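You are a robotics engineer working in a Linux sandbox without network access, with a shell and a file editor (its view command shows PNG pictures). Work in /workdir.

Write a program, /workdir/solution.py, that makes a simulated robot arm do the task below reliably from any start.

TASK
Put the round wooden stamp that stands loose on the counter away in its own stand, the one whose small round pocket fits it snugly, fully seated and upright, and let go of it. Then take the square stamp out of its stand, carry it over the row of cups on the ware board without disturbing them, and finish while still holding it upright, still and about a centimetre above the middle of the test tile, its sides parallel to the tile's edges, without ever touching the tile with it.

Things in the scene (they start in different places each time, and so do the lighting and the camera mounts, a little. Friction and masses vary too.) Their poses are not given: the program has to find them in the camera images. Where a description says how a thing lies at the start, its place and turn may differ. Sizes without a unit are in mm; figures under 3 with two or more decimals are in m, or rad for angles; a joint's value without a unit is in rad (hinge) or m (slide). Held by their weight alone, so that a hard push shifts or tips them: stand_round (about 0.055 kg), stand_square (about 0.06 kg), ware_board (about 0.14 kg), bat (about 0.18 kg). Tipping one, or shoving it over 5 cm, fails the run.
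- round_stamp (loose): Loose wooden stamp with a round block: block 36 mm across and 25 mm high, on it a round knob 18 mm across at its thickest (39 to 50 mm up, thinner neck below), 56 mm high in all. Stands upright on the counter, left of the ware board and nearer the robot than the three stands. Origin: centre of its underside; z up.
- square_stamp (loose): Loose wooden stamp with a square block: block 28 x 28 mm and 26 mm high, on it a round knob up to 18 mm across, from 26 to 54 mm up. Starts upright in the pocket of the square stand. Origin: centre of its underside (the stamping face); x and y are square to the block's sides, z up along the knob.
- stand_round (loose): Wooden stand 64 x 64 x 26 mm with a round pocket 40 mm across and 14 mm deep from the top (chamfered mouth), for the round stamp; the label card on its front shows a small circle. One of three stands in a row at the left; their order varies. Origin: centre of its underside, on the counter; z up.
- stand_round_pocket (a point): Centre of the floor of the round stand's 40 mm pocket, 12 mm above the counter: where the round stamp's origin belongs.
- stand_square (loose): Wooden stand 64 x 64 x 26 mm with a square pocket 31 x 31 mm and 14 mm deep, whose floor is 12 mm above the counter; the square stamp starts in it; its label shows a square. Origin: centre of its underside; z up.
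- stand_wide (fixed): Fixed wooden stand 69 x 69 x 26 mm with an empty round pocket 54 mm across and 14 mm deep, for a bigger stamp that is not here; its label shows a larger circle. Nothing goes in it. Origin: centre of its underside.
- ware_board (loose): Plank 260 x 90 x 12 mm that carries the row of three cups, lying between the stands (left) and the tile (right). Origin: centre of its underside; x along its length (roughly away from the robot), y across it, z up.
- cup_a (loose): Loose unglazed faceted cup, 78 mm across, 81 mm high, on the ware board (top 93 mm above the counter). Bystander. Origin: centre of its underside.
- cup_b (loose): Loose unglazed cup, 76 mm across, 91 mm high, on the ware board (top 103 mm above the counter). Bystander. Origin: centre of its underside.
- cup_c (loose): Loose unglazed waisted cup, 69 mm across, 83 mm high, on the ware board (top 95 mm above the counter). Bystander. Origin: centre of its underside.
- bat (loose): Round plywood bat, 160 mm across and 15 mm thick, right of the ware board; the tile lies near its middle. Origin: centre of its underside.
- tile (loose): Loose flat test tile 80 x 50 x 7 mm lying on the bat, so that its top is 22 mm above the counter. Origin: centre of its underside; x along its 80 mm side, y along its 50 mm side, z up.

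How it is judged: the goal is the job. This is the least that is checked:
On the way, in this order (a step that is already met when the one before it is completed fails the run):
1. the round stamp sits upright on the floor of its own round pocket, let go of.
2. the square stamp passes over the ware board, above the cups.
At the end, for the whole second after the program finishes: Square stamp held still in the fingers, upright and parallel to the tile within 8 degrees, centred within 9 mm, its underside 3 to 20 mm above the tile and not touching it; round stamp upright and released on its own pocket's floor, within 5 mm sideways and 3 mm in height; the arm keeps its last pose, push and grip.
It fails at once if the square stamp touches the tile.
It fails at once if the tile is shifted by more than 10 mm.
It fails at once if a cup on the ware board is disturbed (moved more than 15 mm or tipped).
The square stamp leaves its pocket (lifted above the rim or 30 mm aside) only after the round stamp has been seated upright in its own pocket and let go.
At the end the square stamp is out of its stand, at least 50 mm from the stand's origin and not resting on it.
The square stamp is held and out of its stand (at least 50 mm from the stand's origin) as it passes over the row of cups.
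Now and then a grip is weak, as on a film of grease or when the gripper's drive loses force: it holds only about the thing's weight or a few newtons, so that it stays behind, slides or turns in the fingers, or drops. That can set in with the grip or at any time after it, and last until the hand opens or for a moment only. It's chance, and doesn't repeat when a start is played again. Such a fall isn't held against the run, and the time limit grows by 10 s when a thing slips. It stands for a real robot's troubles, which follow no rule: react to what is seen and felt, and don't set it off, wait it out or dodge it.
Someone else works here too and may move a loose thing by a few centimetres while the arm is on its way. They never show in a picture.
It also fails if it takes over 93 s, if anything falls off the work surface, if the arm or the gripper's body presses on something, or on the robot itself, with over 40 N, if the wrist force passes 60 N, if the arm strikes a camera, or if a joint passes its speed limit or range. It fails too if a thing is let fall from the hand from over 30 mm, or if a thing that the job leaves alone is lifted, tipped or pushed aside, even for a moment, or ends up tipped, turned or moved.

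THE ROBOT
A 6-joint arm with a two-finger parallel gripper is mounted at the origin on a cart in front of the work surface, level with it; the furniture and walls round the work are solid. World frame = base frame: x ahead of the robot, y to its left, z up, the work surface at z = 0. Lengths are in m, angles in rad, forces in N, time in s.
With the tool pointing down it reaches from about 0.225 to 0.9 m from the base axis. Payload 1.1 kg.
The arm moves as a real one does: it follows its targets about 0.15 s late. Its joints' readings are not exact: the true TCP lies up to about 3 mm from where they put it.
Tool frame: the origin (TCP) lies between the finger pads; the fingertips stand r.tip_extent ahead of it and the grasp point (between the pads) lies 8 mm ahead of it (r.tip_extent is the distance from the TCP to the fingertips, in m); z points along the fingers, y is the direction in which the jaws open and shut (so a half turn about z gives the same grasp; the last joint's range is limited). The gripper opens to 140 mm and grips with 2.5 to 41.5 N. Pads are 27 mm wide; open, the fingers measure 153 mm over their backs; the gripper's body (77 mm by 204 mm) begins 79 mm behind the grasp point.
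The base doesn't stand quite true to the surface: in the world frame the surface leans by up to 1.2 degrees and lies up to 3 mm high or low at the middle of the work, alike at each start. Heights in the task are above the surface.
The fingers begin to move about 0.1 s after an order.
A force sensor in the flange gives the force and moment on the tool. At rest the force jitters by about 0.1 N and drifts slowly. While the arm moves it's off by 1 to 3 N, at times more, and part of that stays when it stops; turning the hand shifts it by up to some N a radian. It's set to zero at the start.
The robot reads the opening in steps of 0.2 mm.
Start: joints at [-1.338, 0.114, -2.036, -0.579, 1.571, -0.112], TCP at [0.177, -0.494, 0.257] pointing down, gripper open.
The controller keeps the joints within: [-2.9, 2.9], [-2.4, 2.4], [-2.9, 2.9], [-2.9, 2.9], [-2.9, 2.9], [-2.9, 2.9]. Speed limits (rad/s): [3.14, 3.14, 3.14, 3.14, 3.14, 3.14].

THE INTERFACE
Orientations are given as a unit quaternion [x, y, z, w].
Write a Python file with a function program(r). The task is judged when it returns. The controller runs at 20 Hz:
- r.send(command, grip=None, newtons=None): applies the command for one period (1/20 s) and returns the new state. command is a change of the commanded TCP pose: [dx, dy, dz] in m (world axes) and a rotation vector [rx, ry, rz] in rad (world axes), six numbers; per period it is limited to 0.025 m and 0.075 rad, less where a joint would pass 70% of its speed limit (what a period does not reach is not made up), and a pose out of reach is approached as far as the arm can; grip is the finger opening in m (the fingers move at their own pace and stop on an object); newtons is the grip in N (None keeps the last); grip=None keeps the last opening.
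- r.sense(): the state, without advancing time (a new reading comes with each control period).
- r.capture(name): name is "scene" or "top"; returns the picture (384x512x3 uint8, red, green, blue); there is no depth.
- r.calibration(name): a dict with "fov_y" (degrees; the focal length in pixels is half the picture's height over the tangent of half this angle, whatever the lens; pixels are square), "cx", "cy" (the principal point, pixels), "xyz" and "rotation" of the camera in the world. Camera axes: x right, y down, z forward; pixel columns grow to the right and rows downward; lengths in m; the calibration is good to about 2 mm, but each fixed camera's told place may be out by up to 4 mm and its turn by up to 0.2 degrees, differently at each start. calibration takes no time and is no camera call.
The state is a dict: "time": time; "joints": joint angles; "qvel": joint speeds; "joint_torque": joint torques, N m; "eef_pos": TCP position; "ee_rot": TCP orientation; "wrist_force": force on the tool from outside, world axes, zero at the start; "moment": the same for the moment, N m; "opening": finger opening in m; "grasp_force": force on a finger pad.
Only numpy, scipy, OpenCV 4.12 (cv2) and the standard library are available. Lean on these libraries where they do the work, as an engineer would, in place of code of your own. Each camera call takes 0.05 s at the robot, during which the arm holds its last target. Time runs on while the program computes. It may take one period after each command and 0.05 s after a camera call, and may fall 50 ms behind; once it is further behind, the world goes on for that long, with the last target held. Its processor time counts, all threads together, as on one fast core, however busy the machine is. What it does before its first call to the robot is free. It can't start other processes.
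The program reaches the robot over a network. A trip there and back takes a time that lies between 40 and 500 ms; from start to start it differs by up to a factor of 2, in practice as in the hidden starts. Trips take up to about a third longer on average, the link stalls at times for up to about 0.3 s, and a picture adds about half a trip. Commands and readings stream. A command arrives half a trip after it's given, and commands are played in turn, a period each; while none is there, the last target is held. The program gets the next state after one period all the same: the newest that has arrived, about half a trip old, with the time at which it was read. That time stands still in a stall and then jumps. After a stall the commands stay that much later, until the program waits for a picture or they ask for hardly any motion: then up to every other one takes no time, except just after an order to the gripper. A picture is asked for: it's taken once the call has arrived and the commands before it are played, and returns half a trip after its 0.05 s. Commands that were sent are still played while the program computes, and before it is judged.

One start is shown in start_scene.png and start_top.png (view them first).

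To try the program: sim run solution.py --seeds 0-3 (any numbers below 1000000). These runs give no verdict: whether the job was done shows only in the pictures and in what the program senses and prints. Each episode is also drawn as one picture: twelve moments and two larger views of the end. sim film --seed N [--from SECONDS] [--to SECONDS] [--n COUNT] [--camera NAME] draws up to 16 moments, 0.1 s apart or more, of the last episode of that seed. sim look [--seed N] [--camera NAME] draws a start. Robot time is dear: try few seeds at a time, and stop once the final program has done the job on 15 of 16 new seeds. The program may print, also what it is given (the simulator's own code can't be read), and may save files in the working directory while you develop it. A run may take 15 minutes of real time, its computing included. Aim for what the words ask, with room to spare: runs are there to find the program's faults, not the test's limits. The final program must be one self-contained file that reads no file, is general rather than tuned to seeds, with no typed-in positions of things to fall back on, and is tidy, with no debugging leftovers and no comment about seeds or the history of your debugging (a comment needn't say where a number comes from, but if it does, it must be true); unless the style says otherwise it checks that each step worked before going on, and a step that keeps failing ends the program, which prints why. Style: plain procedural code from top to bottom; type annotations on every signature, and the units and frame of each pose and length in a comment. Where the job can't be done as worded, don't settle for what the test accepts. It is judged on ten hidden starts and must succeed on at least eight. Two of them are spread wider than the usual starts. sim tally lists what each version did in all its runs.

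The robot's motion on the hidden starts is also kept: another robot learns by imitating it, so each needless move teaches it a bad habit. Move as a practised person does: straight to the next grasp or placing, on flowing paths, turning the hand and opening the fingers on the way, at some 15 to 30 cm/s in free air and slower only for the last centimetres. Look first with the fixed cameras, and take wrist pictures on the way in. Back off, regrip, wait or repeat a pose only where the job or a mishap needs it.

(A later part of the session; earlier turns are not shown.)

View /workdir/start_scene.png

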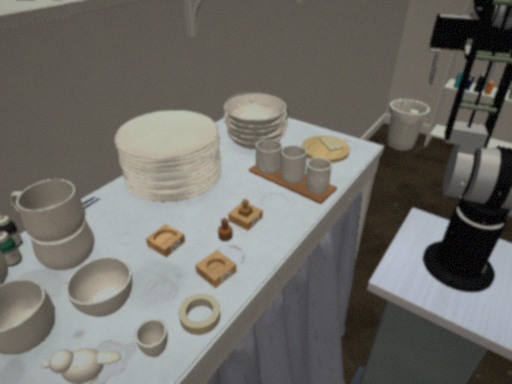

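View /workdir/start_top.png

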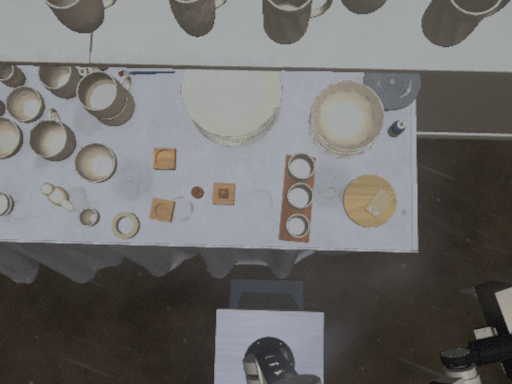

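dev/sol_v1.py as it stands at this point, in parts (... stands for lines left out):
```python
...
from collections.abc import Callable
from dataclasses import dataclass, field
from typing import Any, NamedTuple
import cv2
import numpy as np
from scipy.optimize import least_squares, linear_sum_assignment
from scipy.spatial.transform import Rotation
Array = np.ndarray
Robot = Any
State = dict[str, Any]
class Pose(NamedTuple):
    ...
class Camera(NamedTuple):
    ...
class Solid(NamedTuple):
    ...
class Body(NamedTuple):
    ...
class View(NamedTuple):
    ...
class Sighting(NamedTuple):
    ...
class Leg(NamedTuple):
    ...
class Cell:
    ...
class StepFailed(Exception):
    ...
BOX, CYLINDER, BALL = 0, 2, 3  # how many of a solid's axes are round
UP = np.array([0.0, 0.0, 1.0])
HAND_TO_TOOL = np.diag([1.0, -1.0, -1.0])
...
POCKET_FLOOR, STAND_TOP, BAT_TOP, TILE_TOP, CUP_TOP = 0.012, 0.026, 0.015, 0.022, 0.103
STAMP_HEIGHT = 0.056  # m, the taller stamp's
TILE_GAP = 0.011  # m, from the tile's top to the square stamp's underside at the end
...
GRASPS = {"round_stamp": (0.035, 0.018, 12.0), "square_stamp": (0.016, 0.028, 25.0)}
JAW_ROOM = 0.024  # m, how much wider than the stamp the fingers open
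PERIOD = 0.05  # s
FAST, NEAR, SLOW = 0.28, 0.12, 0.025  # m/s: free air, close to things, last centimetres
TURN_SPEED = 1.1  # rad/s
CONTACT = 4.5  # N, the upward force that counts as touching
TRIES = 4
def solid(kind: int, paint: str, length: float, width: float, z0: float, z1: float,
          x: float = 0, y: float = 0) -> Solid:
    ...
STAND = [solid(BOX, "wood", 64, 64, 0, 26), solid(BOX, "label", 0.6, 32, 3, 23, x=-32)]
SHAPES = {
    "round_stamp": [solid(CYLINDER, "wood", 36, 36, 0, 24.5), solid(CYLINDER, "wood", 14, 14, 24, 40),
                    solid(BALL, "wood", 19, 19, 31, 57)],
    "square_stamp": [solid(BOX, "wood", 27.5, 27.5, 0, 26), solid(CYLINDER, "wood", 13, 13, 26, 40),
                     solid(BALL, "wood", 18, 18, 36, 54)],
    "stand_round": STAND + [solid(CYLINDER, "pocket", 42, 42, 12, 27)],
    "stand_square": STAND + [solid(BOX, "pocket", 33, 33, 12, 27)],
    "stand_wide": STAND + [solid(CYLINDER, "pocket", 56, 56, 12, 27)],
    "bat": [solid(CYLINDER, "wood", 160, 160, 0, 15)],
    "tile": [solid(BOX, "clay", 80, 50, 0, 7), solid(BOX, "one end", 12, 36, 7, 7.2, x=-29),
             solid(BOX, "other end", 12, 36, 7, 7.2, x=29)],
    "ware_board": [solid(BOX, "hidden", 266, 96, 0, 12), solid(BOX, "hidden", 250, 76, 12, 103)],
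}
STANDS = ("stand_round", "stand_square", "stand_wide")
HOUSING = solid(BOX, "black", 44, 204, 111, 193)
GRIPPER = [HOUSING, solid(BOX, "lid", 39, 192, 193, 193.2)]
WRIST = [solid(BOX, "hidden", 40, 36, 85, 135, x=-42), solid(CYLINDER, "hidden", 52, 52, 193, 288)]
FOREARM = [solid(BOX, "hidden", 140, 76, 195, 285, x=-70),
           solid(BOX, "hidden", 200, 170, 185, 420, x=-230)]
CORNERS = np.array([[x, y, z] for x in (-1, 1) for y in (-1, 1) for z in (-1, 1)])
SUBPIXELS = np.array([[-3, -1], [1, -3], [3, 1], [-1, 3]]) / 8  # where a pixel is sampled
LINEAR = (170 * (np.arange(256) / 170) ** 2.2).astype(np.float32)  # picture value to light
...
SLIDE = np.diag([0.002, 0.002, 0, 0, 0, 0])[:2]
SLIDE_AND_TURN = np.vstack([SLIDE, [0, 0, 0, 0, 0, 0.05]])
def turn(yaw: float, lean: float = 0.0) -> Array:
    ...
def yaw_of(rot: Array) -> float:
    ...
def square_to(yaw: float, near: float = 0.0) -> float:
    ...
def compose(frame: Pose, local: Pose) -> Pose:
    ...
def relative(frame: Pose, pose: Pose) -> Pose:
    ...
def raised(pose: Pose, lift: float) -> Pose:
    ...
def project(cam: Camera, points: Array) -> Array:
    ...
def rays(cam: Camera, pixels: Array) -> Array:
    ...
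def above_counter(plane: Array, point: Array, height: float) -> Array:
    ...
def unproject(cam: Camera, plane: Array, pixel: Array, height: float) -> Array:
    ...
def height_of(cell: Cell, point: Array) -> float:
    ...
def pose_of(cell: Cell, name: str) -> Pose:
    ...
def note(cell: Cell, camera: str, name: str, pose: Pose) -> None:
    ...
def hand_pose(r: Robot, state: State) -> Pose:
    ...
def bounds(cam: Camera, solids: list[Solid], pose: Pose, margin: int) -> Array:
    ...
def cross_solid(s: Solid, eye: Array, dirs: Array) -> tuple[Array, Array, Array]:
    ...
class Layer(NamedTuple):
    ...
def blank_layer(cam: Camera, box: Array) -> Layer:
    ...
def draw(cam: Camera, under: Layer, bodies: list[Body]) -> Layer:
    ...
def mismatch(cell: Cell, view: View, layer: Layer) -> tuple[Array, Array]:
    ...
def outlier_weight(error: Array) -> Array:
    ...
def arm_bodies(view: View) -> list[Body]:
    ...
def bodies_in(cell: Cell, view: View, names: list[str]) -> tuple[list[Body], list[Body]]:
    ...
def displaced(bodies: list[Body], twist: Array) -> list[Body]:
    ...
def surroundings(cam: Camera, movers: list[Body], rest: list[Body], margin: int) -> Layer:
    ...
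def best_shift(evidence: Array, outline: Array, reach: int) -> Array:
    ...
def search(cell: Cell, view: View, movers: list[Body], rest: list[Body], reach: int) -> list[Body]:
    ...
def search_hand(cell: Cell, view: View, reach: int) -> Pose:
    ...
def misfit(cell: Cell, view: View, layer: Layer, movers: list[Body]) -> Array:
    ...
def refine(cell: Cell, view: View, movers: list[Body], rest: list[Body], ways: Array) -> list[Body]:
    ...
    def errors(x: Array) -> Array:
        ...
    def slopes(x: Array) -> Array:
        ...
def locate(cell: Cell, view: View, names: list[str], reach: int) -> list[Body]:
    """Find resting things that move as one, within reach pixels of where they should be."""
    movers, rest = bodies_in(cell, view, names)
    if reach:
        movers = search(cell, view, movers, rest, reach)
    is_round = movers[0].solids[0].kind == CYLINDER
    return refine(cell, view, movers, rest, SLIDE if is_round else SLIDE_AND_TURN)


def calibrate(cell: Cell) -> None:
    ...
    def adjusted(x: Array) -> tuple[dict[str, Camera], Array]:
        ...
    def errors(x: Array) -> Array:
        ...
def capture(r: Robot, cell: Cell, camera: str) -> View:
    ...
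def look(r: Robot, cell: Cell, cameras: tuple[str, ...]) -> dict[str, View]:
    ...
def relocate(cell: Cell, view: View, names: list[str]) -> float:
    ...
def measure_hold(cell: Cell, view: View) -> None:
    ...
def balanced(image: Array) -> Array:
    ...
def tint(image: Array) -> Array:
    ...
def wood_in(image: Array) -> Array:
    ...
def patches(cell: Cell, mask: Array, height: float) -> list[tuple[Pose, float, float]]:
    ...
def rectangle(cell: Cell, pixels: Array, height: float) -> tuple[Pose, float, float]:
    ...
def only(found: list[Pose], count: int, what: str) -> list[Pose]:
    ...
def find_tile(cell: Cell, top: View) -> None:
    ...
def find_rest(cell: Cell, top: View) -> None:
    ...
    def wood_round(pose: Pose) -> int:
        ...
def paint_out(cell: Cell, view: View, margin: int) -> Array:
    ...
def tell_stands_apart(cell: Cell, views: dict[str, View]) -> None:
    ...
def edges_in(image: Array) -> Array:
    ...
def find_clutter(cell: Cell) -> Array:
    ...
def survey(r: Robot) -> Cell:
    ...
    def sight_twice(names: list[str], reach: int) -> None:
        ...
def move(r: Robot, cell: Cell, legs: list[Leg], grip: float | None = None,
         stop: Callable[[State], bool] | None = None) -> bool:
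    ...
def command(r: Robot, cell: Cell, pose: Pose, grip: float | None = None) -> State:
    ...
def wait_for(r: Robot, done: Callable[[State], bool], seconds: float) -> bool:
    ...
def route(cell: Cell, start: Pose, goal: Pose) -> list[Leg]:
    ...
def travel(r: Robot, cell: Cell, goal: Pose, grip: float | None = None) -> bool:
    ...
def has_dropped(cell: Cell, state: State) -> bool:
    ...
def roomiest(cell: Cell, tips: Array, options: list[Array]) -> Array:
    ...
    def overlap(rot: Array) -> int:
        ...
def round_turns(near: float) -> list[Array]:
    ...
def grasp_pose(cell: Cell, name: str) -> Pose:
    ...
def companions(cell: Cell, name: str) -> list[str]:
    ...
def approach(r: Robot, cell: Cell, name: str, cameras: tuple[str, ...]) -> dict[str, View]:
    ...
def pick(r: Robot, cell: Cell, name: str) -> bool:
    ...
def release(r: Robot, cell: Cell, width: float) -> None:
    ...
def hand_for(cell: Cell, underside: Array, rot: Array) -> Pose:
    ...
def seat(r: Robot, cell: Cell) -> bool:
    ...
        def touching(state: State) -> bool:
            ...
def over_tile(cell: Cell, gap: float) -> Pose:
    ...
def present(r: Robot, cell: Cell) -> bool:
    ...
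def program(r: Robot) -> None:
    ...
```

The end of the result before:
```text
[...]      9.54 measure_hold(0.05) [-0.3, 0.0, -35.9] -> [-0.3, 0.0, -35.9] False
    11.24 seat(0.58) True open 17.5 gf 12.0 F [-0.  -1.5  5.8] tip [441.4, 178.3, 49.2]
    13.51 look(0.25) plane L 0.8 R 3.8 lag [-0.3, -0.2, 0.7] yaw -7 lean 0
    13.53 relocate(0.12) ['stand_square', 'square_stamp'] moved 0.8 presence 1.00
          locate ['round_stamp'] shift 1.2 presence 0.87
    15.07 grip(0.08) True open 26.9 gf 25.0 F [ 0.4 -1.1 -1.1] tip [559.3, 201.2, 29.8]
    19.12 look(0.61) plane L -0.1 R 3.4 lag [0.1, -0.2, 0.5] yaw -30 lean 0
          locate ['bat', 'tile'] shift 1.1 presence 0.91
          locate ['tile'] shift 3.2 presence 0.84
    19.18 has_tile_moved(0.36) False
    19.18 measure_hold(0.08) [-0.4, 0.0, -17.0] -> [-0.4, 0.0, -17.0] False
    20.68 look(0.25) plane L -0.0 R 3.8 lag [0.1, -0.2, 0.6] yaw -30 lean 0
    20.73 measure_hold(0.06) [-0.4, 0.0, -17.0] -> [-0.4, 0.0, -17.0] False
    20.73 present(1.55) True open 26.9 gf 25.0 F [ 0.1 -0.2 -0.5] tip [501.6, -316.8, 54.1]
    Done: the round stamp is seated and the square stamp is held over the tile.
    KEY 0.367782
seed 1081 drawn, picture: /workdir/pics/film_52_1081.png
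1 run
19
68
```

View /workdir/pics/film_52_1081.png

```bash
cd /workdir && awk 'length>100{print FNR": "length": "$0}' solution.py
```

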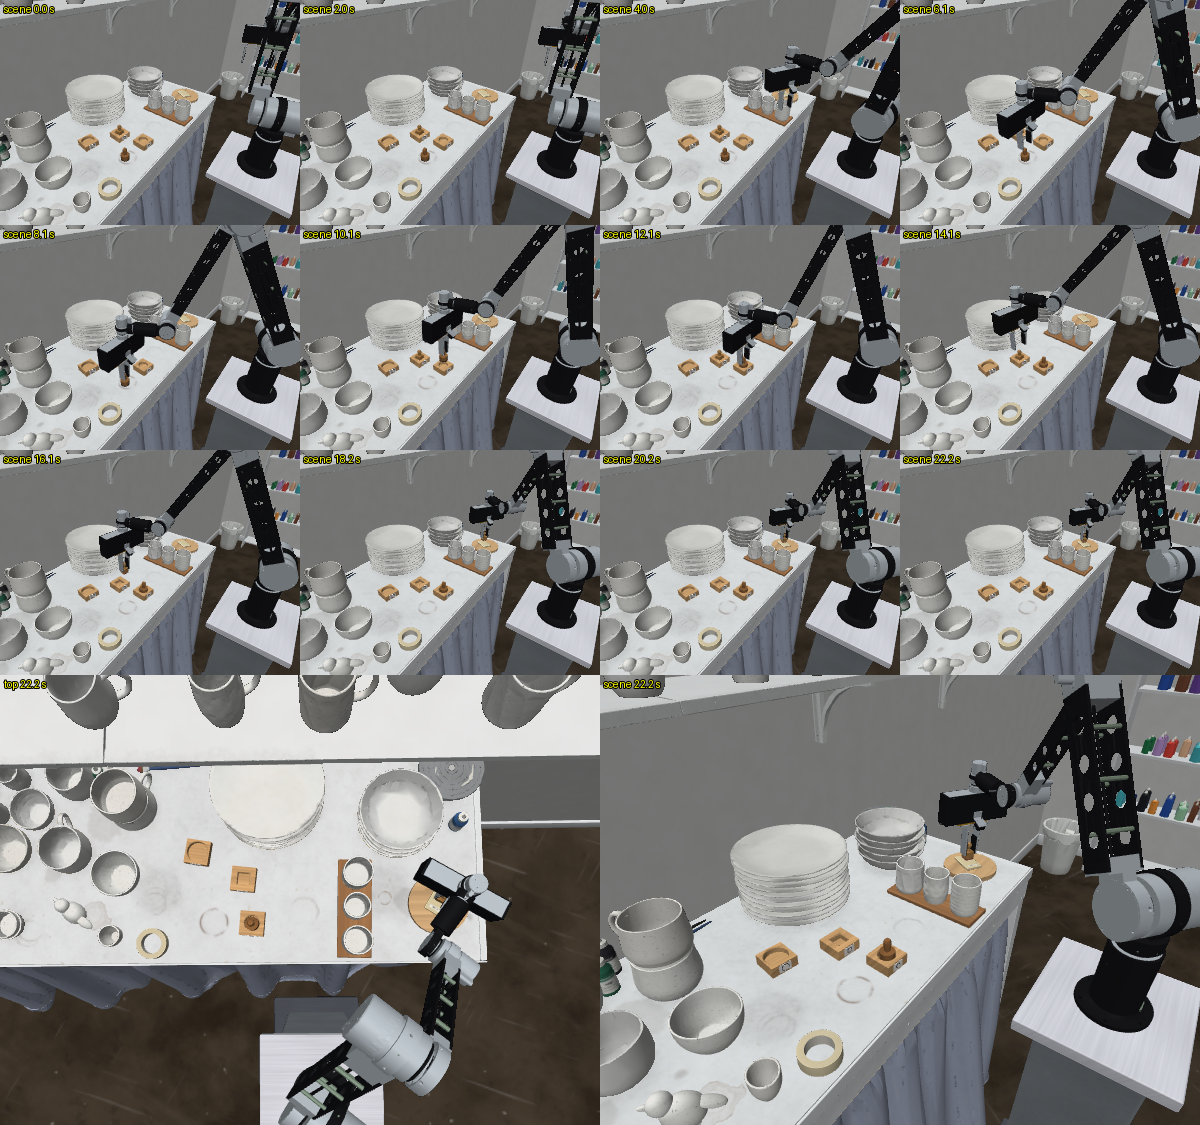

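```text
263: 105:     return cam.pose.pos + ray * ((plane[0] + height - normal @ cam.pose.pos) / (ray @ normal))[..., None]
297: 106:     return [part for side in (-1, 1) for part in (solid(BOX, "black", 25, 2, 0, 50, y=side * (inner + 1)),
298: 113:                                                   solid(BOX, "finger", 25, 5.4, 0, 111, y=side * (inner + 4.7)))]
317: 108:               Body("wrist", [BRACKET, WRIST], view.hand), Body("forearm", FOREARM, forearm_pose(view.hand))]
320: 103:         bodies.append(Body(cell.hold.name, SHAPES[cell.hold.name], compose(view.hand, cell.hold.pose)))
367: 101:     grid = np.stack(np.meshgrid(np.arange(u0, u1), np.arange(v0, v1)), -1) + SUBPIXELS[:, None, None]
372: 113:         image, backdrop = (np.repeat(200 * (p[..., 2:] + 5) / (p[..., :1] + 5), 3, 2) for p in (image, backdrop))
399: 103:             np.copyto(normal[part], (rot @ facing).reshape(3, *size) * (s.paint != "black"), where=hit)
481: 104:     """The shift of a shape, up to reach pixels, that covers the most evidence; ties go to the least."""
484: 107:     return shifts.reshape(-1, 2)[np.argmax(score - 0.12 * np.linalg.norm(shifts, axis=2) / max(reach, 30))]
492: 109:     found = unproject(drawing.cam, cell.plane, project(drawing.cam, origin) + shift, height_of(cell, origin))
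512: 106:     return bool((in_front(drawing, body) * mismatch(drawing)[1]).sum() < outline(drawing, body).sum() / 3)
516: 103:     """Find upright things that move as one, within reach pixels of where they were; None if unseen."""
521: 105:     movers = refine([drawing], movers, SLIDE if movers[0].solids[0].kind == CYLINDER else SLIDE_AND_TURN)
563: 105:         off = [project(cameras["scene"], unproject(cameras["top"], plane, top.pixel, top.height)) - pixel
568: 116:     cell.cameras, cell.plane = adjusted(least_squares(errors, np.zeros(15), loss="soft_l1", f_scale=2, ftol=1e-3).x)
575: 109:     across = cam.pose.rot[:, :2].T * ((point - cam.pose.pos) @ cam.pose.rot[:, 2]) / cam.focal  # m per pixel
581: 107:         hand = hand._replace(pose=Pose(view.hand.pos + best_shift(dark, black, 7) @ across, view.hand.rot))
585: 105:         raise StepFailed(f"the {view.camera} picture does not show the gripper where the arm says it is")
601: 102:     """Take a scene picture once the arm is still, and correct the calibration from the gripper in it.
607: 102:         views = [capture(r, cell, camera) for camera in (["top", "scene"] if from_top else ["scene"])]
648: 104:     pixels = np.clip(project(cell.cameras[camera], points), 0, np.subtract(PICTURE_SIZE, 1)).astype(int)
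658: 106:     """World pose on the counter, length and width (m) of what top-picture pixels show at a height (m)."""
690: 112:     tile, = exactly(1, "the tile", patches(cell, on_bat & (shade > (plywood + clay) / 2), TILE_TOP, 0.035, 0.1))
698: 103:     note(cell, "top", "tile", refine([surroundings(cell, top, tile, 4)], tile, SLIDE_AND_TURN)[0].pose)
758: 102:     """Locate things from the top, and keep where the scene picture shows them for the calibration."""
763: 101:         cell.pairs.append((cell.things[names[0]], project(cell.cameras["scene"], found[0].pose.pos)))
789: 110:     _, label, stats, _ = cv2.connectedComponentsWithStats(cv2.dilate(edges.astype(np.uint8), np.ones((3, 3))))
828: 102: def hold_still(r: Robot, seconds: float, done: Callable[[State], bool] = lambda state: False) -> bool:
840: 114:     knots = np.array([np.r_[p.pos, turn_between(start.rot, p.rot)] for p in [start] + [leg.pose for leg in legs]])
860: 103:     return max(0.0, -lowest_z(SHAPES[cell.hold.name], compose(Pose(np.zeros(3), rot), cell.hold.pose)))
864: 104:     """Legs of the hand between world poses: in front of tall ware, and arching over cups and stamps."""
874: 103:     board = pose_of(cell, "ware_board")  # obstacles: foot (m, world frame), berth (m), safe height (m)
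875: 112:     obstacles = [(board.pos + board.rot[:, 0] * x, 0.078, CUP_TOP + 0.035) for x in np.linspace(-0.09, 0.09, 5)]
876: 118:     obstacles += [(pose_of(cell, name).pos, 0.052, STAMP_HEIGHT + 0.018) for name in OWN_STAND if name in cell.things]
888: 107:                                [start.pos[2], needed.max(), max(needed.max(), line[last, 2]), goal.pos[2]])
891: 117:     return [Leg(Pose(line[i], spin(rotvec * share[i]) @ start.rot), FAST) for i in sorted(bends)] + [Leg(goal, FAST)]
904: 109:     if move(r, cell, [Leg(start, NEAR)] + route(cell, start, goal), opening, lambda s: has_slipped(cell, s)):
913: 121:     elbow = compose(forearm_pose(hand), Pose(np.array([-0.135, 0, 0.2]), np.eye(3))).pos  # under the wrist's pitch joint
917: 104:     points, margin = np.vstack([bulk, tips]), np.r_[np.full(len(bulk), 0.01), np.full(len(tips), 0.001)]
943: 105:     return [turn(yaw) for yaw in sorted(np.radians(np.arange(-90, 91, 15)), key=lambda a: abs(a - near))]
952: 116:         turns = [turn(yaw, lean) for lean in np.radians([0, 8, 16, 24])] + [turn(yaw - np.copysign(np.pi / 2, yaw))]
954: 113:     options = [Pose(stamp.pos + (TIP_HEIGHT[name] + abs(rot[2, 0]) * PAD_HALF_WIDTH) * UP, rot) for rot in turns]
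968: 101:     """Come down to a world pose and grip a stamp where it is width (m) wide; False if that fails."""
976: 102:     hold_still(r, 2.0, lambda s: s["opening"] < width + (0.001 if s["grasp_force"] > 1.2 else -0.005))
990: 103:     """The hand's world pose, turned as rot, that puts the held stamp's origin at a world point (m)."""
997: 108:     seated = np.linalg.norm(stamp.pos - stand.pos - POCKET_FLOOR * UP) < 0.005 and tilt_of(stamp.rot) < 0.01
1002: 109:     """Bring the open hand just over an upright stamp; return the picture taken there, None if it is gone."""
1023: 117:     travel(r, cell, Pose(np.array([front, y, 0.17]), turn(0.0) @ (cell.hold.pose.rot.T if cell.hold else np.eye(3))))
1033: 108:         gaps.append(offset[..., :2].max(-1) if base.kind == BOX else apart(points, pose.pos) - base.half[0])
1052: 121:         blocks = [unproject(cell.cameras["top"], cell.plane, pixel, floor + middle) for floor in (0, BAT_TOP, STAND_TOP)]
1059: 105:     lying = best_of(drawings, guesses([turn(yaw, np.pi / 2) for yaw in headings], BLOCK_WIDTH[name] / 2))
1065: 105:         cell.things[name] = cell.things[name]._replace(height=pose.pos[2] - lowest_z(SHAPES[name], pose))
1073: 108:     along, width = (BLOCK_MIDDLE, BLOCK_WIDTH[name]) if tilt > np.radians(60) else (KNOB_HEIGHT, KNOB_WIDTH)
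1077: 113:         for rot in sorted((turn(heading, -lean), turn(heading + np.pi, lean)), key=lambda rot: abs(yaw_of(rot))):
1079: 103:             tips[2] = max(tips[2], above_counter(cell, tips, 0.003 + np.sin(lean) * PAD_HALF_WIDTH)[2])
1080: 102:             if abs(yaw_of(rot) - np.arctan2(tips[1], tips[0])) < 2.3:  # within the last joint's range
1091: 115:     offsets = sorted(np.array([[x, y, 0] for x in range(-5, 6) for y in range(-5, 6)]) * 0.025, key=np.linalg.norm)
1093: 118:     free = is_bare(cell, "top", spots, 9) & is_clear(cell, spots, 0.04) & (cell.clutter.query(spots[:, :2])[0] > 0.08)
1096: 109:         for rot in (turn(yaw) @ righted for yaw in np.sign(yaw_of(righted)) * np.radians([0, -45, -90, 45])):
1105: 111:     move(r, cell, [Leg(raised(down, 0.01), NEAR), Leg(down, SLOW)], stop=lambda s: s["wrist_force"][2] > limit)
1119: 108:     cell.hold = Hold(SQUARE, Pose(-0.042 * rot[:, 2] + (pos - (pos @ rot[:, 2]) * rot[:, 2]), rot), opening)
1133: 105:     """Get a stamp into the fingers, and return where it stood; seen says the hand is over it already."""
1179: 102:     """Seat the round stamp and check it from over the square one; True if that one was seen there."""
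1186: 113:             if view and (is_hidden(cell, view, ROUND) or shift_of(cell, locate(cell, view, [ROUND], 8)) < 0.006):
1200: 103:     return hand_for(cell, tile.pos + (TILE_TOP - BAT_TOP + gap) * UP, turn(yaw) @ cell.hold.pose.rot.T)
1205: 119:     return any(0.008 < shift_of(cell, locate(cell, view, names, 20)) < np.inf for names in (["bat", "tile"], ["tile"]))
1222: 107:         if not move(r, cell, [Leg(over_tile(cell, TILE_GAP), CLOSE)], stop=lambda s: has_slipped(cell, s)):
```

```bash
cd /workdir && cp solution.py dev/sol_v3.py && cat > /tmp/tidy.py <<'F'
L=open('solution.py').read().split('\n')
R={
263:'''    depth = (plane[0] + height - normal @ cam.pose.pos) / (ray @ normal)
    return cam.pose.pos + ray * depth[..., None]''',
297:'''    return [part for side in (-1, 1)
            for part in (solid(BOX, "black", 25, 2, 0, 50, y=side * (inner + 1)),''',
298:'''                         solid(BOX, "finger", 25, 5.4, 0, 111, y=side * (inner + 4.7)))]''',
317:'''              Body("wrist", [BRACKET, WRIST], view.hand),
              Body("forearm", FOREARM, forearm_pose(view.hand))]''',
320:'''        name, pose, _ = cell.hold
        bodies.append(Body(name, SHAPES[name], compose(view.hand, pose)))''',
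367:'''    grid = np.stack(np.meshgrid(np.arange(u0, u1), np.arange(v0, v1)), -1)
    grid = grid + SUBPIXELS[:, None, None]''',
372:'''        image, backdrop = (np.repeat(200 * (p[..., 2:] + 5) / (p[..., :1] + 5), 3, 2)
                           for p in (image, backdrop))''',
399:'''            facing = (rot @ facing).reshape(3, *size) * (s.paint != "black")
            np.copyto(normal[part], facing, where=hit)''',
481:'''    """The shift of a shape, up to reach pixels, that covers most evidence; ties go to the least."""''',
484:'''    score = score - 0.12 * np.linalg.norm(shifts, axis=2) / max(reach, 30)
    return shifts.reshape(-1, 2)[np.argmax(score)]''',
492:'''    pixel = project(drawing.cam, origin) + shift
    found = unproject(drawing.cam, cell.plane, pixel, height_of(cell, origin))''',
512:'''    shown = in_front(drawing, body) * mismatch(drawing)[1]
    return bool(shown.sum() < outline(drawing, body).sum() / 3)''',
516:'''    """Find upright things that move as one, up to reach pixels away; None if they are not seen."""''',
521:'''    is_round = movers[0].solids[0].kind == CYLINDER
    movers = refine([drawing], movers, SLIDE if is_round else SLIDE_AND_TURN)''',
563:'''        off = [project(cameras["scene"], unproject(cameras["top"], plane, top.pixel, top.height))
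               - pixel for top, pixel in cell.pairs]''',564:None,
568:'''    best = least_squares(errors, np.zeros(15), loss="soft_l1", f_scale=2, ftol=1e-3)
    cell.cameras, cell.plane = adjusted(best.x)''',
575:'''    depth = (point - cam.pose.pos) @ cam.pose.rot[:, 2]
    across = cam.pose.rot[:, :2].T * depth / cam.focal  # m per pixel, world axes''',
581:'''        hand, = displaced([hand], np.r_[best_shift(dark, black, 7) @ across, 0, 0, 0])''',
585:'''        raise StepFailed(f"the {view.camera} picture does not show the gripper where it should be")''',
601:'''    """Take a scene picture once the arm is still, and calibrate on the gripper in it.''',
607:'''        views = [capture(r, cell, camera) for camera in ["top"] * from_top + ["scene"]]''',
648:'''    pixels = project(cell.cameras[camera], points)
    pixels = np.clip(pixels, 0, np.subtract(PICTURE_SIZE, 1)).astype(int)''',
658:'''    """World pose on the counter, length and width (m) of top-picture pixels at a height (m)."""''',
690:'''    pale = on_bat & (shade > (plywood + clay) / 2)
    tile, = exactly(1, "the tile", patches(cell, pale, TILE_TOP, 0.035, 0.1))''',
698:'''    tile = refine([surroundings(cell, top, tile, 4)], tile, SLIDE_AND_TURN)
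    note(cell, "top", "tile", tile[0].pose)''',
758:'''    """Locate things from the top, and keep their place in the scene picture for the calibration."""''',
763:'''        pixel = project(cell.cameras["scene"], found[0].pose.pos)
        cell.pairs.append((cell.things[names[0]], pixel))''',
789:'''    joined = cv2.dilate(edges.astype(np.uint8), np.ones((3, 3)))
    _, label, stats, _ = cv2.connectedComponentsWithStats(joined)''',
828:'''def hold_still(r: Robot, seconds: float,
               done: Callable[[State], bool] = lambda state: False) -> bool:''',
840:'''    poses = [start] + [leg.pose for leg in legs]
    knots = np.array([np.r_[pose.pos, turn_between(start.rot, pose.rot)] for pose in poses])''',
860:'''    stamp = compose(Pose(np.zeros(3), rot), cell.hold.pose)
    return max(0.0, -lowest_z(SHAPES[cell.hold.name], stamp))''',
864:'''    """Legs of the hand between world poses: in front of tall ware, over cups and stamps."""''',
874:'''    # Each obstacle is a foot (m, world frame), a berth round it (m) and a safe height (m).
    board = pose_of(cell, "ware_board")''',
875:'''    obstacles = [(board.pos + board.rot[:, 0] * x, 0.078, CUP_TOP + 0.035)
                 for x in np.linspace(-0.09, 0.09, 5)]''',
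876:'''    obstacles += [(pose_of(cell, name).pos, 0.052, STAMP_HEIGHT + 0.018)
                  for name in (ROUND, SQUARE) if name in cell.things]''',
887:'''        levels = [start.pos[2], needed.max(), max(needed.max(), line[last, 2]), goal.pos[2]]''',
888:'''        line[:, 2] = np.interp(share, [-1e-6, share[first], share[last], 1 + 1e-6], levels)''',
891:'''    vias = [Pose(line[i], spin(rotvec * share[i]) @ start.rot) for i in sorted(bends)]
    return [Leg(pose, FAST) for pose in vias + [goal]]''',
904:'''    legs = [Leg(start, NEAR)] + route(cell, start, goal)
    if move(r, cell, legs, opening, lambda state: has_slipped(cell, state)):''',
913:'''    arm = forearm_pose(hand)
    joint = arm.pos + arm.rot @ (-0.135, 0, 0.2)  # the underside of the wrist's pitch joint''',
917:'''    points = np.vstack([bulk, tips])
    margin = np.repeat([0.01, 0.001], [len(bulk), len(tips)])''',
943:'''    yaws = np.radians(np.arange(-90, 91, 15))
    return [turn(yaw) for yaw in sorted(yaws, key=lambda yaw: abs(yaw - near))]''',
952:'''        turns = [turn(yaw, lean) for lean in np.radians([0, 8, 16, 24])]
        turns.append(turn(yaw - np.copysign(np.pi / 2, yaw)))''',
954:'''    options = [Pose(stamp.pos + (TIP_HEIGHT[name] + abs(rot[2, 0]) * PAD_HALF_WIDTH) * UP, rot)
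               for rot in turns]''',
968:'''    """Come down to a world pose and grip a stamp where it is width (m) wide; False on failure."""''',
976:'''    hold_still(r, 2.0, lambda state: state["opening"] < width - 0.005
               or (state["opening"] < width + 0.001 and state["grasp_force"] > 1.2))''',
990:'''    """The hand's world pose, turned as rot, with the held stamp's origin at a world point (m)."""''',
997:'''    off = np.linalg.norm(stamp.pos - stand.pos - POCKET_FLOOR * UP)
    seated = off < 0.005 and tilt_of(stamp.rot) < 0.01''',
1002:'''    """Bring the open hand just over an upright stamp; return a picture, or None if it is gone."""''',
1023:'''    rot = cell.hold.pose.rot.T if cell.hold else np.eye(3)  # keeps a held stamp upright
    travel(r, cell, Pose(np.array([front, y, 0.17]), rot))''',
1033:'''        gaps.append(offset[..., :2].max(-1) if base.kind == BOX
                    else apart(points, pose.pos) - base.half[0])''',
1052:'''        blocks = [unproject(cell.cameras["top"], cell.plane, pixel, floor + middle)
                  for floor in (0, BAT_TOP, STAND_TOP)]''',
1059:'''    on_side = [turn(yaw, np.pi / 2) for yaw in headings]
    lying = best_of(drawings, guesses(on_side, BLOCK_WIDTH[name] / 2))''',
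1065:'''        height = pose.pos[2] - lowest_z(SHAPES[name], pose)
        cell.things[name] = cell.things[name]._replace(height=height)''',
1073:'''    is_flat = tilt > np.radians(60)
    along, width = (BLOCK_MIDDLE, BLOCK_WIDTH[name]) if is_flat else (KNOB_HEIGHT, KNOB_WIDTH)''',
1077:'''        turns = [turn(heading, -lean), turn(heading + np.pi, lean)]
        for rot in sorted(turns, key=lambda rot: abs(yaw_of(rot))):''',
1079:'''            lowest = above_counter(cell, tips, 0.003 + np.sin(lean) * PAD_HALF_WIDTH)
            tips[2] = max(tips[2], lowest[2])''',
1080:'''            if abs(yaw_of(rot) - np.arctan2(tips[1], tips[0])) < 2.3:  # the last joint's range''',
1091:'''    offsets = np.array([[x, y, 0] for x in range(-5, 6) for y in range(-5, 6)]) * 0.025
    offsets = sorted(offsets, key=np.linalg.norm)''',
1093:'''    free = is_bare(cell, "top", spots, 9) & is_clear(cell, spots, 0.04)
    free &= cell.clutter.query(spots[:, :2])[0] > 0.08''',
1096:'''        for yaw in np.sign(yaw_of(righted)) * np.radians([0, -45, -90, 45]):
            rot = turn(yaw) @ righted''',
1105:'''    move(r, cell, [Leg(raised(down, 0.01), NEAR), Leg(down, SLOW)],
         stop=lambda state: state["wrist_force"][2] > limit)''',
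1119:'''    pos = pos - (pos @ rot[:, 2] + 0.042) * rot[:, 2]  # the knob is at the fingertips now
    cell.hold = Hold(SQUARE, Pose(pos, rot), opening)''',
1133:'''    """Grip a stamp, and return where it stood; seen says the hand is over it already."""''',
1179:'''    """Seat the round stamp; True if the hand ends up over the square one and has seen it."""''',
1186:'''            if view and (is_hidden(cell, view, ROUND)
                         or shift_of(cell, locate(cell, view, [ROUND], 8)) < 0.006):''',
1200:'''    origin = tile.pos + (TILE_TOP - BAT_TOP + gap) * UP
    return hand_for(cell, origin, turn(yaw) @ cell.hold.pose.rot.T)''',
1205:'''    return any(0.008 < shift_of(cell, locate(cell, view, names, 20)) < np.inf
               for names in (["bat", "tile"], ["tile"]))''',
1222:'''        legs = [Leg(over_tile(cell, TILE_GAP), CLOSE)]
        if not move(r, cell, legs, stop=lambda state: has_slipped(cell, state)):''',
}
for n,t in R.items(): L[n-1]=t
s='\n'.join(l for l in L if l is not None).replace('elbow','joint')
open('solution.py','w').write(s)
F
python3 /tmp/tidy.py; awk 'length>100{print FNR": "length": "$0}' solution.py; diff dev/sol_v3.py solution.py | grep -c '^[<>]'; python3 -m pyflakes solution.py 2>&1|head; python3 - <<'F'
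import ast,re
s=open('/workdir/solution.py').read();t=ast.parse(s)
for n in ast.walk(t):
    if isinstance(n,ast.FunctionDef):
        if n.returns is None or any(a.annotation is None for a in n.args.args): print('untyped',n.name)
        if len(re.findall(r'\b'+n.name+r'\b',s))<2: print('unused',n.name)
for n in set(re.findall(r'\b[A-Z][A-Z_]{2,}\b',s)):
    if len(re.findall(r'\b'+n+r'\b',s))<2: print('unused',n)
F
OMP_NUM_THREADS=1 python3 dev/off.py | head -6; sed -n '/^# -* moving/,$p' solution.py
```

```text
194
unused program
unused RETR_EXTERNAL
unused TM_CCORR
unused MORPH_GRADIENT
unused TCP
unused MORPH_ELLIPSE
unused CHAIN_APPROX_NONE
   tile fit-seg [-1.4 -2.2  0. ] -1.0
0 t 1.65 plane@.5,.25 / -.3: -1.9 1.0 res [0.06 0.19 0.12 0.08 0.01]
    [(0, 0, 32), (-8, 0, 1)] 0.94
   tile fit-seg [ 0.9 -1.7  0. ] 0.6
2 t 1.15 plane@.5,.25 / -.3: -3.1 -0.1 res [0.08 0.05 0.06 0.02 0.08]
    [(0, 0, 22), (-6, 0, 1)] 0.95
# ---------------------------------------------------------------- moving

def hold_still(r: Robot, seconds: float,
               done: Callable[[State], bool] = lambda state: False) -> bool:
    """Keep the pose for some seconds, or until a state satisfies done; True if one did."""
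    return any(done(r.send(np.zeros(6))) for _ in range(round(seconds / PERIOD)))


def move(r: Robot, cell: Cell, legs: list[Leg], opening: float | None = None,
         stop: Callable[[State], bool] = lambda state: False) -> bool:
    """Take the hand through legs with rounded corners, setting the opening (m) on the way.

    Returns False if a state that satisfies stop cut the move short.
    """
    start = cell.target
    poses = [start] + [leg.pose for leg in legs]
    knots = np.array([np.r_[pose.pos, turn_between(start.rot, pose.rot)] for pose in poses])
    spans = [max(np.linalg.norm(d[:3]) / leg.speed, np.linalg.norm(d[3:]) / TURN_SPEED, 1e-6)
             for d, leg in zip(np.diff(knots, axis=0), legs)]
    window = np.hanning(10)[1:-1]
    times = np.arange(2 - len(window), sum(spans) / PERIOD + len(window)) * PERIOD
    path = [np.convolve(np.interp(times, np.cumsum([0] + spans), k), window / window.sum(), "valid")
            for k in knots.T]
    for point in np.column_stack(path):
        old, new = cell.target, Pose(point[:3], spin(point[3:]) @ start.rot)
        shift = new.pos - old.pos + (new.rot - old.rot)[:, 2] * r.tip_extent  # of the TCP
        cell.target = new
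        if stop(r.send(np.r_[shift, turn_between(old.rot, new.rot)], grip=opening)):
            return False
    return True


def underhang(cell: Cell, rot: Array) -> float:
    """How far (m) the held stamp hangs below the fingertips with the hand turned as rot."""
    if not cell.hold:
        return 0.0
    stamp = compose(Pose(np.zeros(3), rot), cell.hold.pose)
    return max(0.0, -lowest_z(SHAPES[cell.hold.name], stamp))


def route(cell: Cell, start: Pose, goal: Pose) -> list[Leg]:
    """Legs of the hand between world poses: in front of tall ware, over cups and stamps."""
    line = np.linspace(start.pos, goal.pos, 61)
    share = np.linspace(0, 1, len(line))
    bends = set()
    room = cell.clutter.query(line[:, :2], [3])[0][:, 0]
    tightest = int(room.argmin())
    if room[tightest] < min(0.06, room[0] - 0.003, room[-1] - 0.003):
        line[:, 0] -= np.interp(share, [0, share[tightest], 1], [0, 0.075 - room[tightest], 0])
        bends.add(tightest)

    # Each obstacle is a foot (m, world frame), a berth round it (m) and a safe height (m).
    board = pose_of(cell, "ware_board")
    obstacles = [(board.pos + board.rot[:, 0] * x, 0.078, CUP_TOP + 0.035)
                 for x in np.linspace(-0.09, 0.09, 5)]
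    obstacles += [(pose_of(cell, name).pos, 0.052, STAMP_HEIGHT + 0.018)
                  for name in (ROUND, SQUARE) if name in cell.things]
    needed = np.full(len(line), -np.inf)  # the fingertips' lowest safe z, m
    hang = max(underhang(cell, start.rot), underhang(cell, goal.rot))
    for foot, berth, height in obstacles:
        distance = apart(line, foot)
        if distance.min() < berth:
            close = distance < 1.3 * berth  # leaves room for the rounded corners
            needed[close] = np.maximum(needed[close], foot[2] + height + hang)
    low = np.flatnonzero(needed > line[:, 2] + 0.002)
    if len(low) and apart(start.pos, goal.pos) > 0.02:
        first, last = low[0], low[-1]
        levels = [start.pos[2], needed.max(), max(needed.max(), line[last, 2]), goal.pos[2]]
        line[:, 2] = np.interp(share, [-1e-6, share[first], share[last], 1 + 1e-6], levels)
        bends |= {first, last}
    rotvec = turn_between(start.rot, goal.rot)
    vias = [Pose(line[i], spin(rotvec * share[i]) @ start.rot) for i in sorted(bends)]
    return [Leg(pose, FAST) for pose in vias + [goal]]


def has_slipped(cell: Cell, state: State) -> bool:
    """Whether the fingers have closed past what they should be holding."""
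    return cell.hold is not None and state["opening"] < cell.hold.width - 0.005


def travel(r: Robot, cell: Cell, goal: Pose, opening: float | None = None) -> bool:
    """Rise clear and take the hand to a world pose; False if a held stamp slips on the way."""
    clear = STAND_TOP + 0.02 if cell.hold else POCKET_FLOOR + STAMP_HEIGHT + 0.008
    lift = clear - height_of(cell, cell.target.pos) + underhang(cell, cell.target.rot)
    start = raised(cell.target, max(lift, 0.0) if apart(goal.pos, cell.target.pos) > 0.005 else 0.0)
    legs = [Leg(start, NEAR)] + route(cell, start, goal)
    if move(r, cell, legs, opening, lambda state: has_slipped(cell, state)):
        return True
    hold_still(r, 0.3)  # the arm comes to rest
    return False


def clearance(cell: Cell, hand: Pose, opening: float, ignore: str) -> float:
    """The room to spare (m, negative if short) round the gripper and wrist at a world pose."""
    grid = np.array([[x, y, z] for x in (-1, 1) for y in np.linspace(-1, 1, 19) for z in (-1, 1)])
    arm = forearm_pose(hand)
    joint = arm.pos + arm.rot @ (-0.135, 0, 0.2)  # the underside of the wrist's pitch joint
    bulk = np.vstack([(HOUSING.centre + grid * HOUSING.half) @ hand.rot.T + hand.pos,
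                      corners_of([BRACKET, WRIST], hand), joint])
    tips = corners_of(fingers(opening), hand)
    points = np.vstack([bulk, tips])
    margin = np.repeat([0.01, 0.001], [len(bulk), len(tips)])
    gaps = cell.clutter.query(points[:, :2], [3])[0][:, 0]
    gaps[points[:, 2] > CLUTTER_TOP] = np.inf
    for _, solids, pose in [body_of(cell, name) for name in cell.things if name != ignore]:
        for s in [s for s in solids if s.paint != "pocket"]:
            offset = np.abs((points - pose.pos) @ pose.rot - s.centre)
            if s.kind != BOX:
                offset[:, :2] = np.linalg.norm(offset[:, :2], axis=1, keepdims=True)
            gaps = np.minimum(gaps, (offset - s.half).max(1))
    return float(min((gaps - margin).min(), np.hypot(*joint[:2]) - 0.15))


def roomiest(cell: Cell, options: list[Pose], opening: float, ignore: str) -> Pose:
    """The first of the hand's world poses that has room, or else the one with the most."""
    rooms = []
    for option in options:
        rooms.append(clearance(cell, option, opening, ignore))
        if rooms[-1] >= 0:
            break
    return options[int(np.argmax(rooms))]


# ---------------------------------------------------------------- gripping and letting go

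def upright_turns(near: float) -> list[Array]:
    """Upright orientations of the hand, those least turned from a yaw (rad) first."""
    yaws = np.radians(np.arange(-90, 91, 15))
    return [turn(yaw) for yaw in sorted(yaws, key=lambda yaw: abs(yaw - near))]


def grasp_pose(cell: Cell, name: str) -> Pose:
    """The hand's world pose for gripping an upright stamp."""
    stamp = pose_of(cell, name)
    turns = upright_turns(0.0)
    if name == SQUARE:
        yaw = square_to(yaw_of(stamp.rot))
        turns = [turn(yaw, lean) for lean in np.radians([0, 8, 16, 24])]
        turns.append(turn(yaw - np.copysign(np.pi / 2, yaw)))
    # In a leaning hand it is the pads' lower corner that keeps the height.
    options = [Pose(stamp.pos + (TIP_HEIGHT[name] + abs(rot[2, 0]) * PAD_HALF_WIDTH) * UP, rot)
               for rot in turns]
    return roomiest(cell, options, GRIP_WIDTH[name] + JAW_ROOM, name)


def let_go(r: Robot, cell: Cell) -> None:
    """Open the fingers from round whatever is between them."""
    width = r.sense()["opening"]
    r.send(np.zeros(6), grip=width + JAW_ROOM)
    if not hold_still(r, 2.0, lambda state: state["opening"] > width + 0.002):
        raise StepFailed("the fingers do not open")
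    cell.hold = None


def grip(r: Robot, cell: Cell, name: str, grasp: Pose, width: float) -> bool:
    """Come down to a world pose and grip a stamp where it is width (m) wide; False on failure."""
    limit = r.sense()["wrist_force"][2] + 2 * CONTACT
    above = min(0.03, cell.target.pos[2] - grasp.pos[2])
    legs = [Leg(raised(grasp, above), NEAR), Leg(raised(grasp, 0.006), NEAR), Leg(grasp, CLOSE)]
    if not move(r, cell, legs, stop=lambda state: state["wrist_force"][2] > limit):
        move(r, cell, [Leg(raised(cell.target, 0.03), NEAR)])
        return False
    r.send(np.zeros(6), grip=0.0, newtons=GRIP_FORCE[name])
    hold_still(r, 2.0, lambda state: state["opening"] < width - 0.005
               or (state["opening"] < width + 0.001 and state["grasp_force"] > 1.2))
    state = r.sense()
    if abs(state["opening"] - width) > 0.003:
        let_go(r, cell)
        return False
    pos, rot = relative(hand_pose(r, state), pose_of(cell, name))
    if tilt_of(pose_of(cell, name).rot) < 0.01:
        rot = grasp.rot.T @ turn(yaw_of(grasp.rot))  # square to the jaws
    cell.hold = Hold(name, Pose(pos * (1, 0, 1), rot), state["opening"])  # midway between them
    del cell.things[name]
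    return True


def hand_for(cell: Cell, origin: Array, rot: Array) -> Pose:
    """The hand's world pose, turned as rot, with the held stamp's origin at a world point (m)."""
    return Pose(origin - rot @ cell.hold.pose.pos, rot)


def with_stand(cell: Cell, name: str) -> list[str]:
    """A stamp's name, after that of its own stand if it is seated in it."""
    stamp, stand = pose_of(cell, name), pose_of(cell, OWN_STAND[name])
    off = np.linalg.norm(stamp.pos - stand.pos - POCKET_FLOOR * UP)
    seated = off < 0.005 and tilt_of(stamp.rot) < 0.01
    return [OWN_STAND[name], name] if seated else [name]


def approach(r: Robot, cell: Cell, name: str) -> View | None:
    """Bring the open hand just over an upright stamp; return a picture, or None if it is gone."""
    for _ in range(TRIES):
        hover = raised(grasp_pose(cell, name), STAMP_HEIGHT + 0.02 - TIP_HEIGHT[name])
        travel(r, cell, hover, GRIP_WIDTH[name] + JAW_ROOM)
        view = look(r, cell, from_top=not cell.marks)
        if cell.things[name].camera == "top" and is_hidden(cell, view, with_stand(cell, name)[0]):
            return view  # the top camera's last sight of it has to do
        distance = relocate(cell, view, with_stand(cell, name))
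        if distance == np.inf:
            break
        if distance < 0.01:
            return view
    return None


# ---------------------------------------------------------------- after a mishap

def step_aside(r: Robot, cell: Cell) -> list[View]:
    """Draw the hand back off the counter, and return clear top and scene pictures."""
    front = pose_of(cell, "ware_board").pos[0] - 0.24  # m, world x
    y = np.copysign(max(abs(cell.target.pos[1]), 0.22), cell.target.pos[1])
    rot = cell.hold.pose.rot.T if cell.hold else np.eye(3)  # keeps a held stamp upright
    travel(r, cell, Pose(np.array([front, y, 0.17]), rot))
    hold_still(r, SETTLE)
    return [capture(r, cell, camera) for camera in ("top", "scene")]


def is_clear(cell: Cell, points: Array, gap: float) -> Array:
    """Whether world points (m) are over gap (m) from the footprint of every resting thing."""
    gaps = []
    for _, (base, *_), pose in [body_of(cell, name) for name in cell.things]:
        offset = np.abs((points - pose.pos) @ pose.rot) - base.half
        gaps.append(offset[..., :2].max(-1) if base.kind == BOX
                    else apart(points, pose.pos) - base.half[0])
    return np.min(gaps, axis=0) > gap


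def find_fallen(r: Robot, cell: Cell, name: str) -> None:
    """Find a stamp that is not where it should be, upright or not, with both cameras."""
    near = above_counter(cell, cell.target.pos, 0)
    cell.things.pop(name, None)
    top, _ = views = step_aside(r, cell)
    for stamp, stand in OWN_STAND.items():
        relocate(cell, top, with_stand(cell, stamp) if stamp in cell.things else [stand])
    blob = [Body(name, [solid(CYLINDER, "wood", 32, 32, 0, 25)], Pose(near, np.eye(3)))]
    blob = search(cell, top, blob, 110)
    if presence(surroundings(cell, top, blob, 8), blob) < 0.1:
        raise StepFailed(f"the {name} has fallen out of sight or among the cups")
    drawings = [surroundings(cell, view, blob, 18) for view in views]
    pixel = project(cell.cameras["top"], blob[0].pose.pos + BLOCK_MIDDLE * UP)

    def guesses(turns: list[Array], middle: float) -> list[list[Body]]:
        blocks = [unproject(cell.cameras["top"], cell.plane, pixel, floor + middle)
                  for floor in (0, BAT_TOP, STAND_TOP)]
        return [[Body(name, SHAPES[name], Pose(block - BLOCK_MIDDLE * rot[:, 2], rot))]
                for block in blocks for rot in turns]

    headings = np.radians(np.arange(0, 360, 30))
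    upright = best_of(drawings, guesses([turn(yaw) for yaw in headings[:3]], BLOCK_MIDDLE))
    upright = refine(drawings, upright, ANY_WAY[[0, 1, 2, 5]])
    on_side = [turn(yaw, np.pi / 2) for yaw in headings]
    lying = best_of(drawings, guesses(on_side, BLOCK_WIDTH[name] / 2))
    tilted = best_of(drawings, [refine(drawings, guess, ANY_WAY) for guess in (upright, lying)])
    pose = (upright if tilt_of(tilted[0].pose.rot) < np.radians(12) else tilted)[0].pose
    on_counter = is_clear(cell, pose.pos + BLOCK_MIDDLE * pose.rot[:, 2], 0.008)
    note(cell, "top", name, pose)
    if on_counter:
        height = pose.pos[2] - lowest_z(SHAPES[name], pose)
        cell.things[name] = cell.things[name]._replace(height=height)


def stand_up(r: Robot, cell: Cell, name: str) -> bool:
    """Grip a toppled stamp with a leaning hand, lean the other way and set it on its base."""
    stamp = pose_of(cell, name)
    axis, tilt = stamp.rot[:, 2], tilt_of(stamp.rot)
    heading, swing = np.arctan2(axis[1], axis[0]), min(tilt, np.radians(76))
    is_flat = tilt > np.radians(60)
    along, width = (BLOCK_MIDDLE, BLOCK_WIDTH[name]) if is_flat else (KNOB_HEIGHT, KNOB_WIDTH)
    middle = stamp.pos + along * axis
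    options = []
    for lean in swing * np.array([0.5, 0.35, 0.6]):
        turns = [turn(heading, -lean), turn(heading + np.pi, lean)]
        for rot in sorted(turns, key=lambda rot: abs(yaw_of(rot))):
            tips = middle - 0.008 * rot[:, 2]
            lowest = above_counter(cell, tips, 0.003 + np.sin(lean) * PAD_HALF_WIDTH)
            tips[2] = max(tips[2], lowest[2])
            if abs(yaw_of(rot) - np.arctan2(tips[1], tips[0])) < 2.3:  # the last joint's range
                options.append(Pose(tips, rot))
    opening = width + 0.018
    grasp = roomiest(cell, options, opening, name)
    if clearance(cell, grasp, opening, name) < -0.004:
        raise StepFailed(f"the {name} has toppled where the fingers cannot get at it")
    travel(r, cell, raised(grasp, 0.065), opening)
    if not grip(r, cell, name, grasp, width):
        return False

    righted = spin(swing * np.cross(axis, UP) / np.sin(tilt)) @ grasp.rot
    offsets = np.array([[x, y, 0] for x in range(-5, 6) for y in range(-5, 6)]) * 0.025
    offsets = sorted(offsets, key=np.linalg.norm)
    spots = np.array([above_counter(cell, middle + offset, 0) for offset in offsets])
    free = is_bare(cell, "top", spots, 9) & is_clear(cell, spots, 0.04)
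    free &= cell.clutter.query(spots[:, :2])[0] > 0.08
    options = []
    for spot in spots[free][:12]:
        for yaw in np.sign(yaw_of(righted)) * np.radians([0, -45, -90, 45]):
            rot = turn(yaw) @ righted
            if abs(yaw_of(rot)) < 2.0:
                options.append(Pose(spot + (underhang(cell, rot) + 0.001) * UP, rot))
    if not options:
        raise StepFailed(f"there is no room to stand the {name} up")
    down = roomiest(cell, options, opening, name)
    limit = r.sense()["wrist_force"][2] + 2 * CONTACT
    if not travel(r, cell, raised(down, 0.05)):
        return False
    move(r, cell, [Leg(raised(down, 0.01), NEAR), Leg(down, SLOW)],
         stop=lambda state: state["wrist_force"][2] > limit)
    placed = compose(cell.target, cell.hold.pose)
    let_go(r, cell)
    move(r, cell, [Leg(raised(cell.target, 0.06), NEAR)])
    note(cell, "scene", name, Pose(above_counter(cell, placed.pos, 0), turn(yaw_of(down.rot))))
    return tilt - swing < np.radians(36)  # it rocks onto its base from there


def is_caught(r: Robot, cell: Cell) -> bool:
    """After a slip, whether the fingers have caught the square stamp again by its knob."""
    opening = r.sense()["opening"]
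    if cell.hold.name != SQUARE or not 0.011 < opening < cell.hold.width - 0.005:
        return False
    pos, rot = cell.hold.pose
    pos = pos - (pos @ rot[:, 2] + 0.042) * rot[:, 2]  # the knob is at the fingertips now
    cell.hold = Hold(SQUARE, Pose(pos, rot), opening)
    return True


def recover(r: Robot, cell: Cell, name: str, was: Sighting) -> None:
    """Find a stamp that has left the fingers: still where it was picked up, or fallen."""
    cell.hold, cell.things[name] = None, was
    if shift_of(cell, locate(cell, look(r, cell), [name], 8)) > 0.004:
        find_fallen(r, cell, name)


# ---------------------------------------------------------------- the job

def pick_up(r: Robot, cell: Cell, name: str, seen: bool = False) -> Sighting:
    """Grip a stamp, and return where it stood; seen says the hand is over it already."""
    for _ in range(TRIES):
        if tilt_of(cell.things[name].rot) < 0.01 or stand_up(r, cell, name):
            if seen or approach(r, cell, name):
                was = cell.things[name]
                if grip(r, cell, name, grasp_pose(cell, name), GRIP_WIDTH[name]):
                    return was
        seen, cell.hold = False, None
        find_fallen(r, cell, name)
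    raise StepFailed(f"could not grip the {name}")


def seat(r: Robot, cell: Cell) -> bool:
    """Carry the held round stamp down onto its pocket's floor; False if it is lost on the way."""
    depth = STAND_TOP - POCKET_FLOOR
    for _ in range(TRIES):
        floor = pose_of(cell, "stand_round").pos + POCKET_FLOOR * UP
        options = [hand_for(cell, floor, rot) for rot in upright_turns(yaw_of(cell.target.rot))]
        seated = roomiest(cell, options, KNOB_WIDTH + JAW_ROOM, ROUND)
        if not travel(r, cell, raised(seated, depth + 0.03)):
            return False
        view = look(r, cell)
        if has_slipped(cell, r.sense()):
            return False
        moved = relocate(cell, view, ["stand_round"])
        measure_hold(cell, view)
        if moved > 0.01:
            continue
        seated = hand_for(cell, pose_of(cell, "stand_round").pos + POCKET_FLOOR * UP, seated.rot)
        limit = r.sense()["wrist_force"][2] + CONTACT

        def has_ended(state: State) -> bool:
            return state["wrist_force"][2] > limit or has_slipped(cell, state)

        legs = [Leg(raised(seated, depth + 0.012), NEAR), Leg(raised(seated, depth + 0.003), CLOSE),
                Leg(raised(seated, -0.002), SLOW)]
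        if move(r, cell, legs, stop=has_ended):
            hold_still(r, 1.2, has_ended)
        if has_slipped(cell, r.sense()):
            return False
        if hand_pose(r, r.sense()).pos[2] - seated.pos[2] < depth / 2:
            return True
    raise StepFailed("the round stamp does not go into its pocket")


def put_round_stamp_away(r: Robot, cell: Cell) -> bool:
    """Seat the round stamp; True if the hand ends up over the square one and has seen it."""
    for _ in range(TRIES):
        was = pick_up(r, cell, ROUND)
        if seat(r, cell):
            let_go(r, cell)
            note(cell, "scene", ROUND, raised(pose_of(cell, "stand_round"), POCKET_FLOOR))
            view = approach(r, cell, SQUARE)
            if view and (is_hidden(cell, view, ROUND)
                         or shift_of(cell, locate(cell, view, [ROUND], 8)) < 0.006):
                return True
            find_fallen(r, cell, ROUND)
        else:
            recover(r, cell, ROUND, was)
        if OWN_STAND[ROUND] in with_stand(cell, ROUND):
            return False
    raise StepFailed("could not seat the round stamp")


def over_tile(cell: Cell, gap: float) -> Pose:
    """The hand's world pose that holds the square stamp square to the tile, gap (m) above it."""
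    tile = pose_of(cell, "tile")
    yaw = square_to(yaw_of(tile.rot), float(np.clip(yaw_of(cell.target.rot), -0.2, 0.2)))
    origin = tile.pos + (TILE_TOP - BAT_TOP + gap) * UP
    return hand_for(cell, origin, turn(yaw) @ cell.hold.pose.rot.T)


def has_tile_moved(cell: Cell, view: View) -> bool:
    """Whether a scene picture shows the bat or the tile away from where they were."""
    return any(0.008 < shift_of(cell, locate(cell, view, names, 20)) < np.inf
               for names in (["bat", "tile"], ["tile"]))


def present(r: Robot, cell: Cell) -> bool:
    """Carry the held square stamp over the cups to just above the tile; False if it slips."""
    if not travel(r, cell, over_tile(cell, 0.024)):
        return False
    view = look(r, cell, from_top=True)
    if has_tile_moved(cell, view):
        top, _ = step_aside(r, cell)
        find_tile(cell, top)
        fit_tile(cell, top)
        if not travel(r, cell, over_tile(cell, 0.024)):
            return False
        view = look(r, cell)
    measure_hold(cell, view)
    for _ in range(TRIES):
        legs = [Leg(over_tile(cell, TILE_GAP), CLOSE)]
        if not move(r, cell, legs, stop=lambda state: has_slipped(cell, state)):
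            return False
        view = look(r, cell)
        if has_slipped(cell, r.sense()):
            return False
        if not measure_hold(cell, view):
            return True
    raise StepFailed("the square stamp keeps sliding in the fingers")


def present_square_stamp(r: Robot, cell: Cell, seen: bool) -> None:
    """Take the square stamp and hold it over the tile; seen says the hand is over it already."""
    for _ in range(TRIES):
        was = pick_up(r, cell, SQUARE, seen)
        if present(r, cell) or (is_caught(r, cell) and present(r, cell)):
            return
        recover(r, cell, SQUARE, was)
        seen = False
    raise StepFailed("the square stamp keeps slipping out of the fingers")


def program(r: Robot) -> None:
    """Do the job, or print why it could not be done."""
    try:
        cell = survey(r)
        seen = put_round_stamp_away(r, cell)
        present_square_stamp(r, cell, seen)
        print("Done: the round stamp is seated and the square stamp is held over the tile.")
    except StepFailed as failure:
        print(f"Stopped: {failure}.")
```

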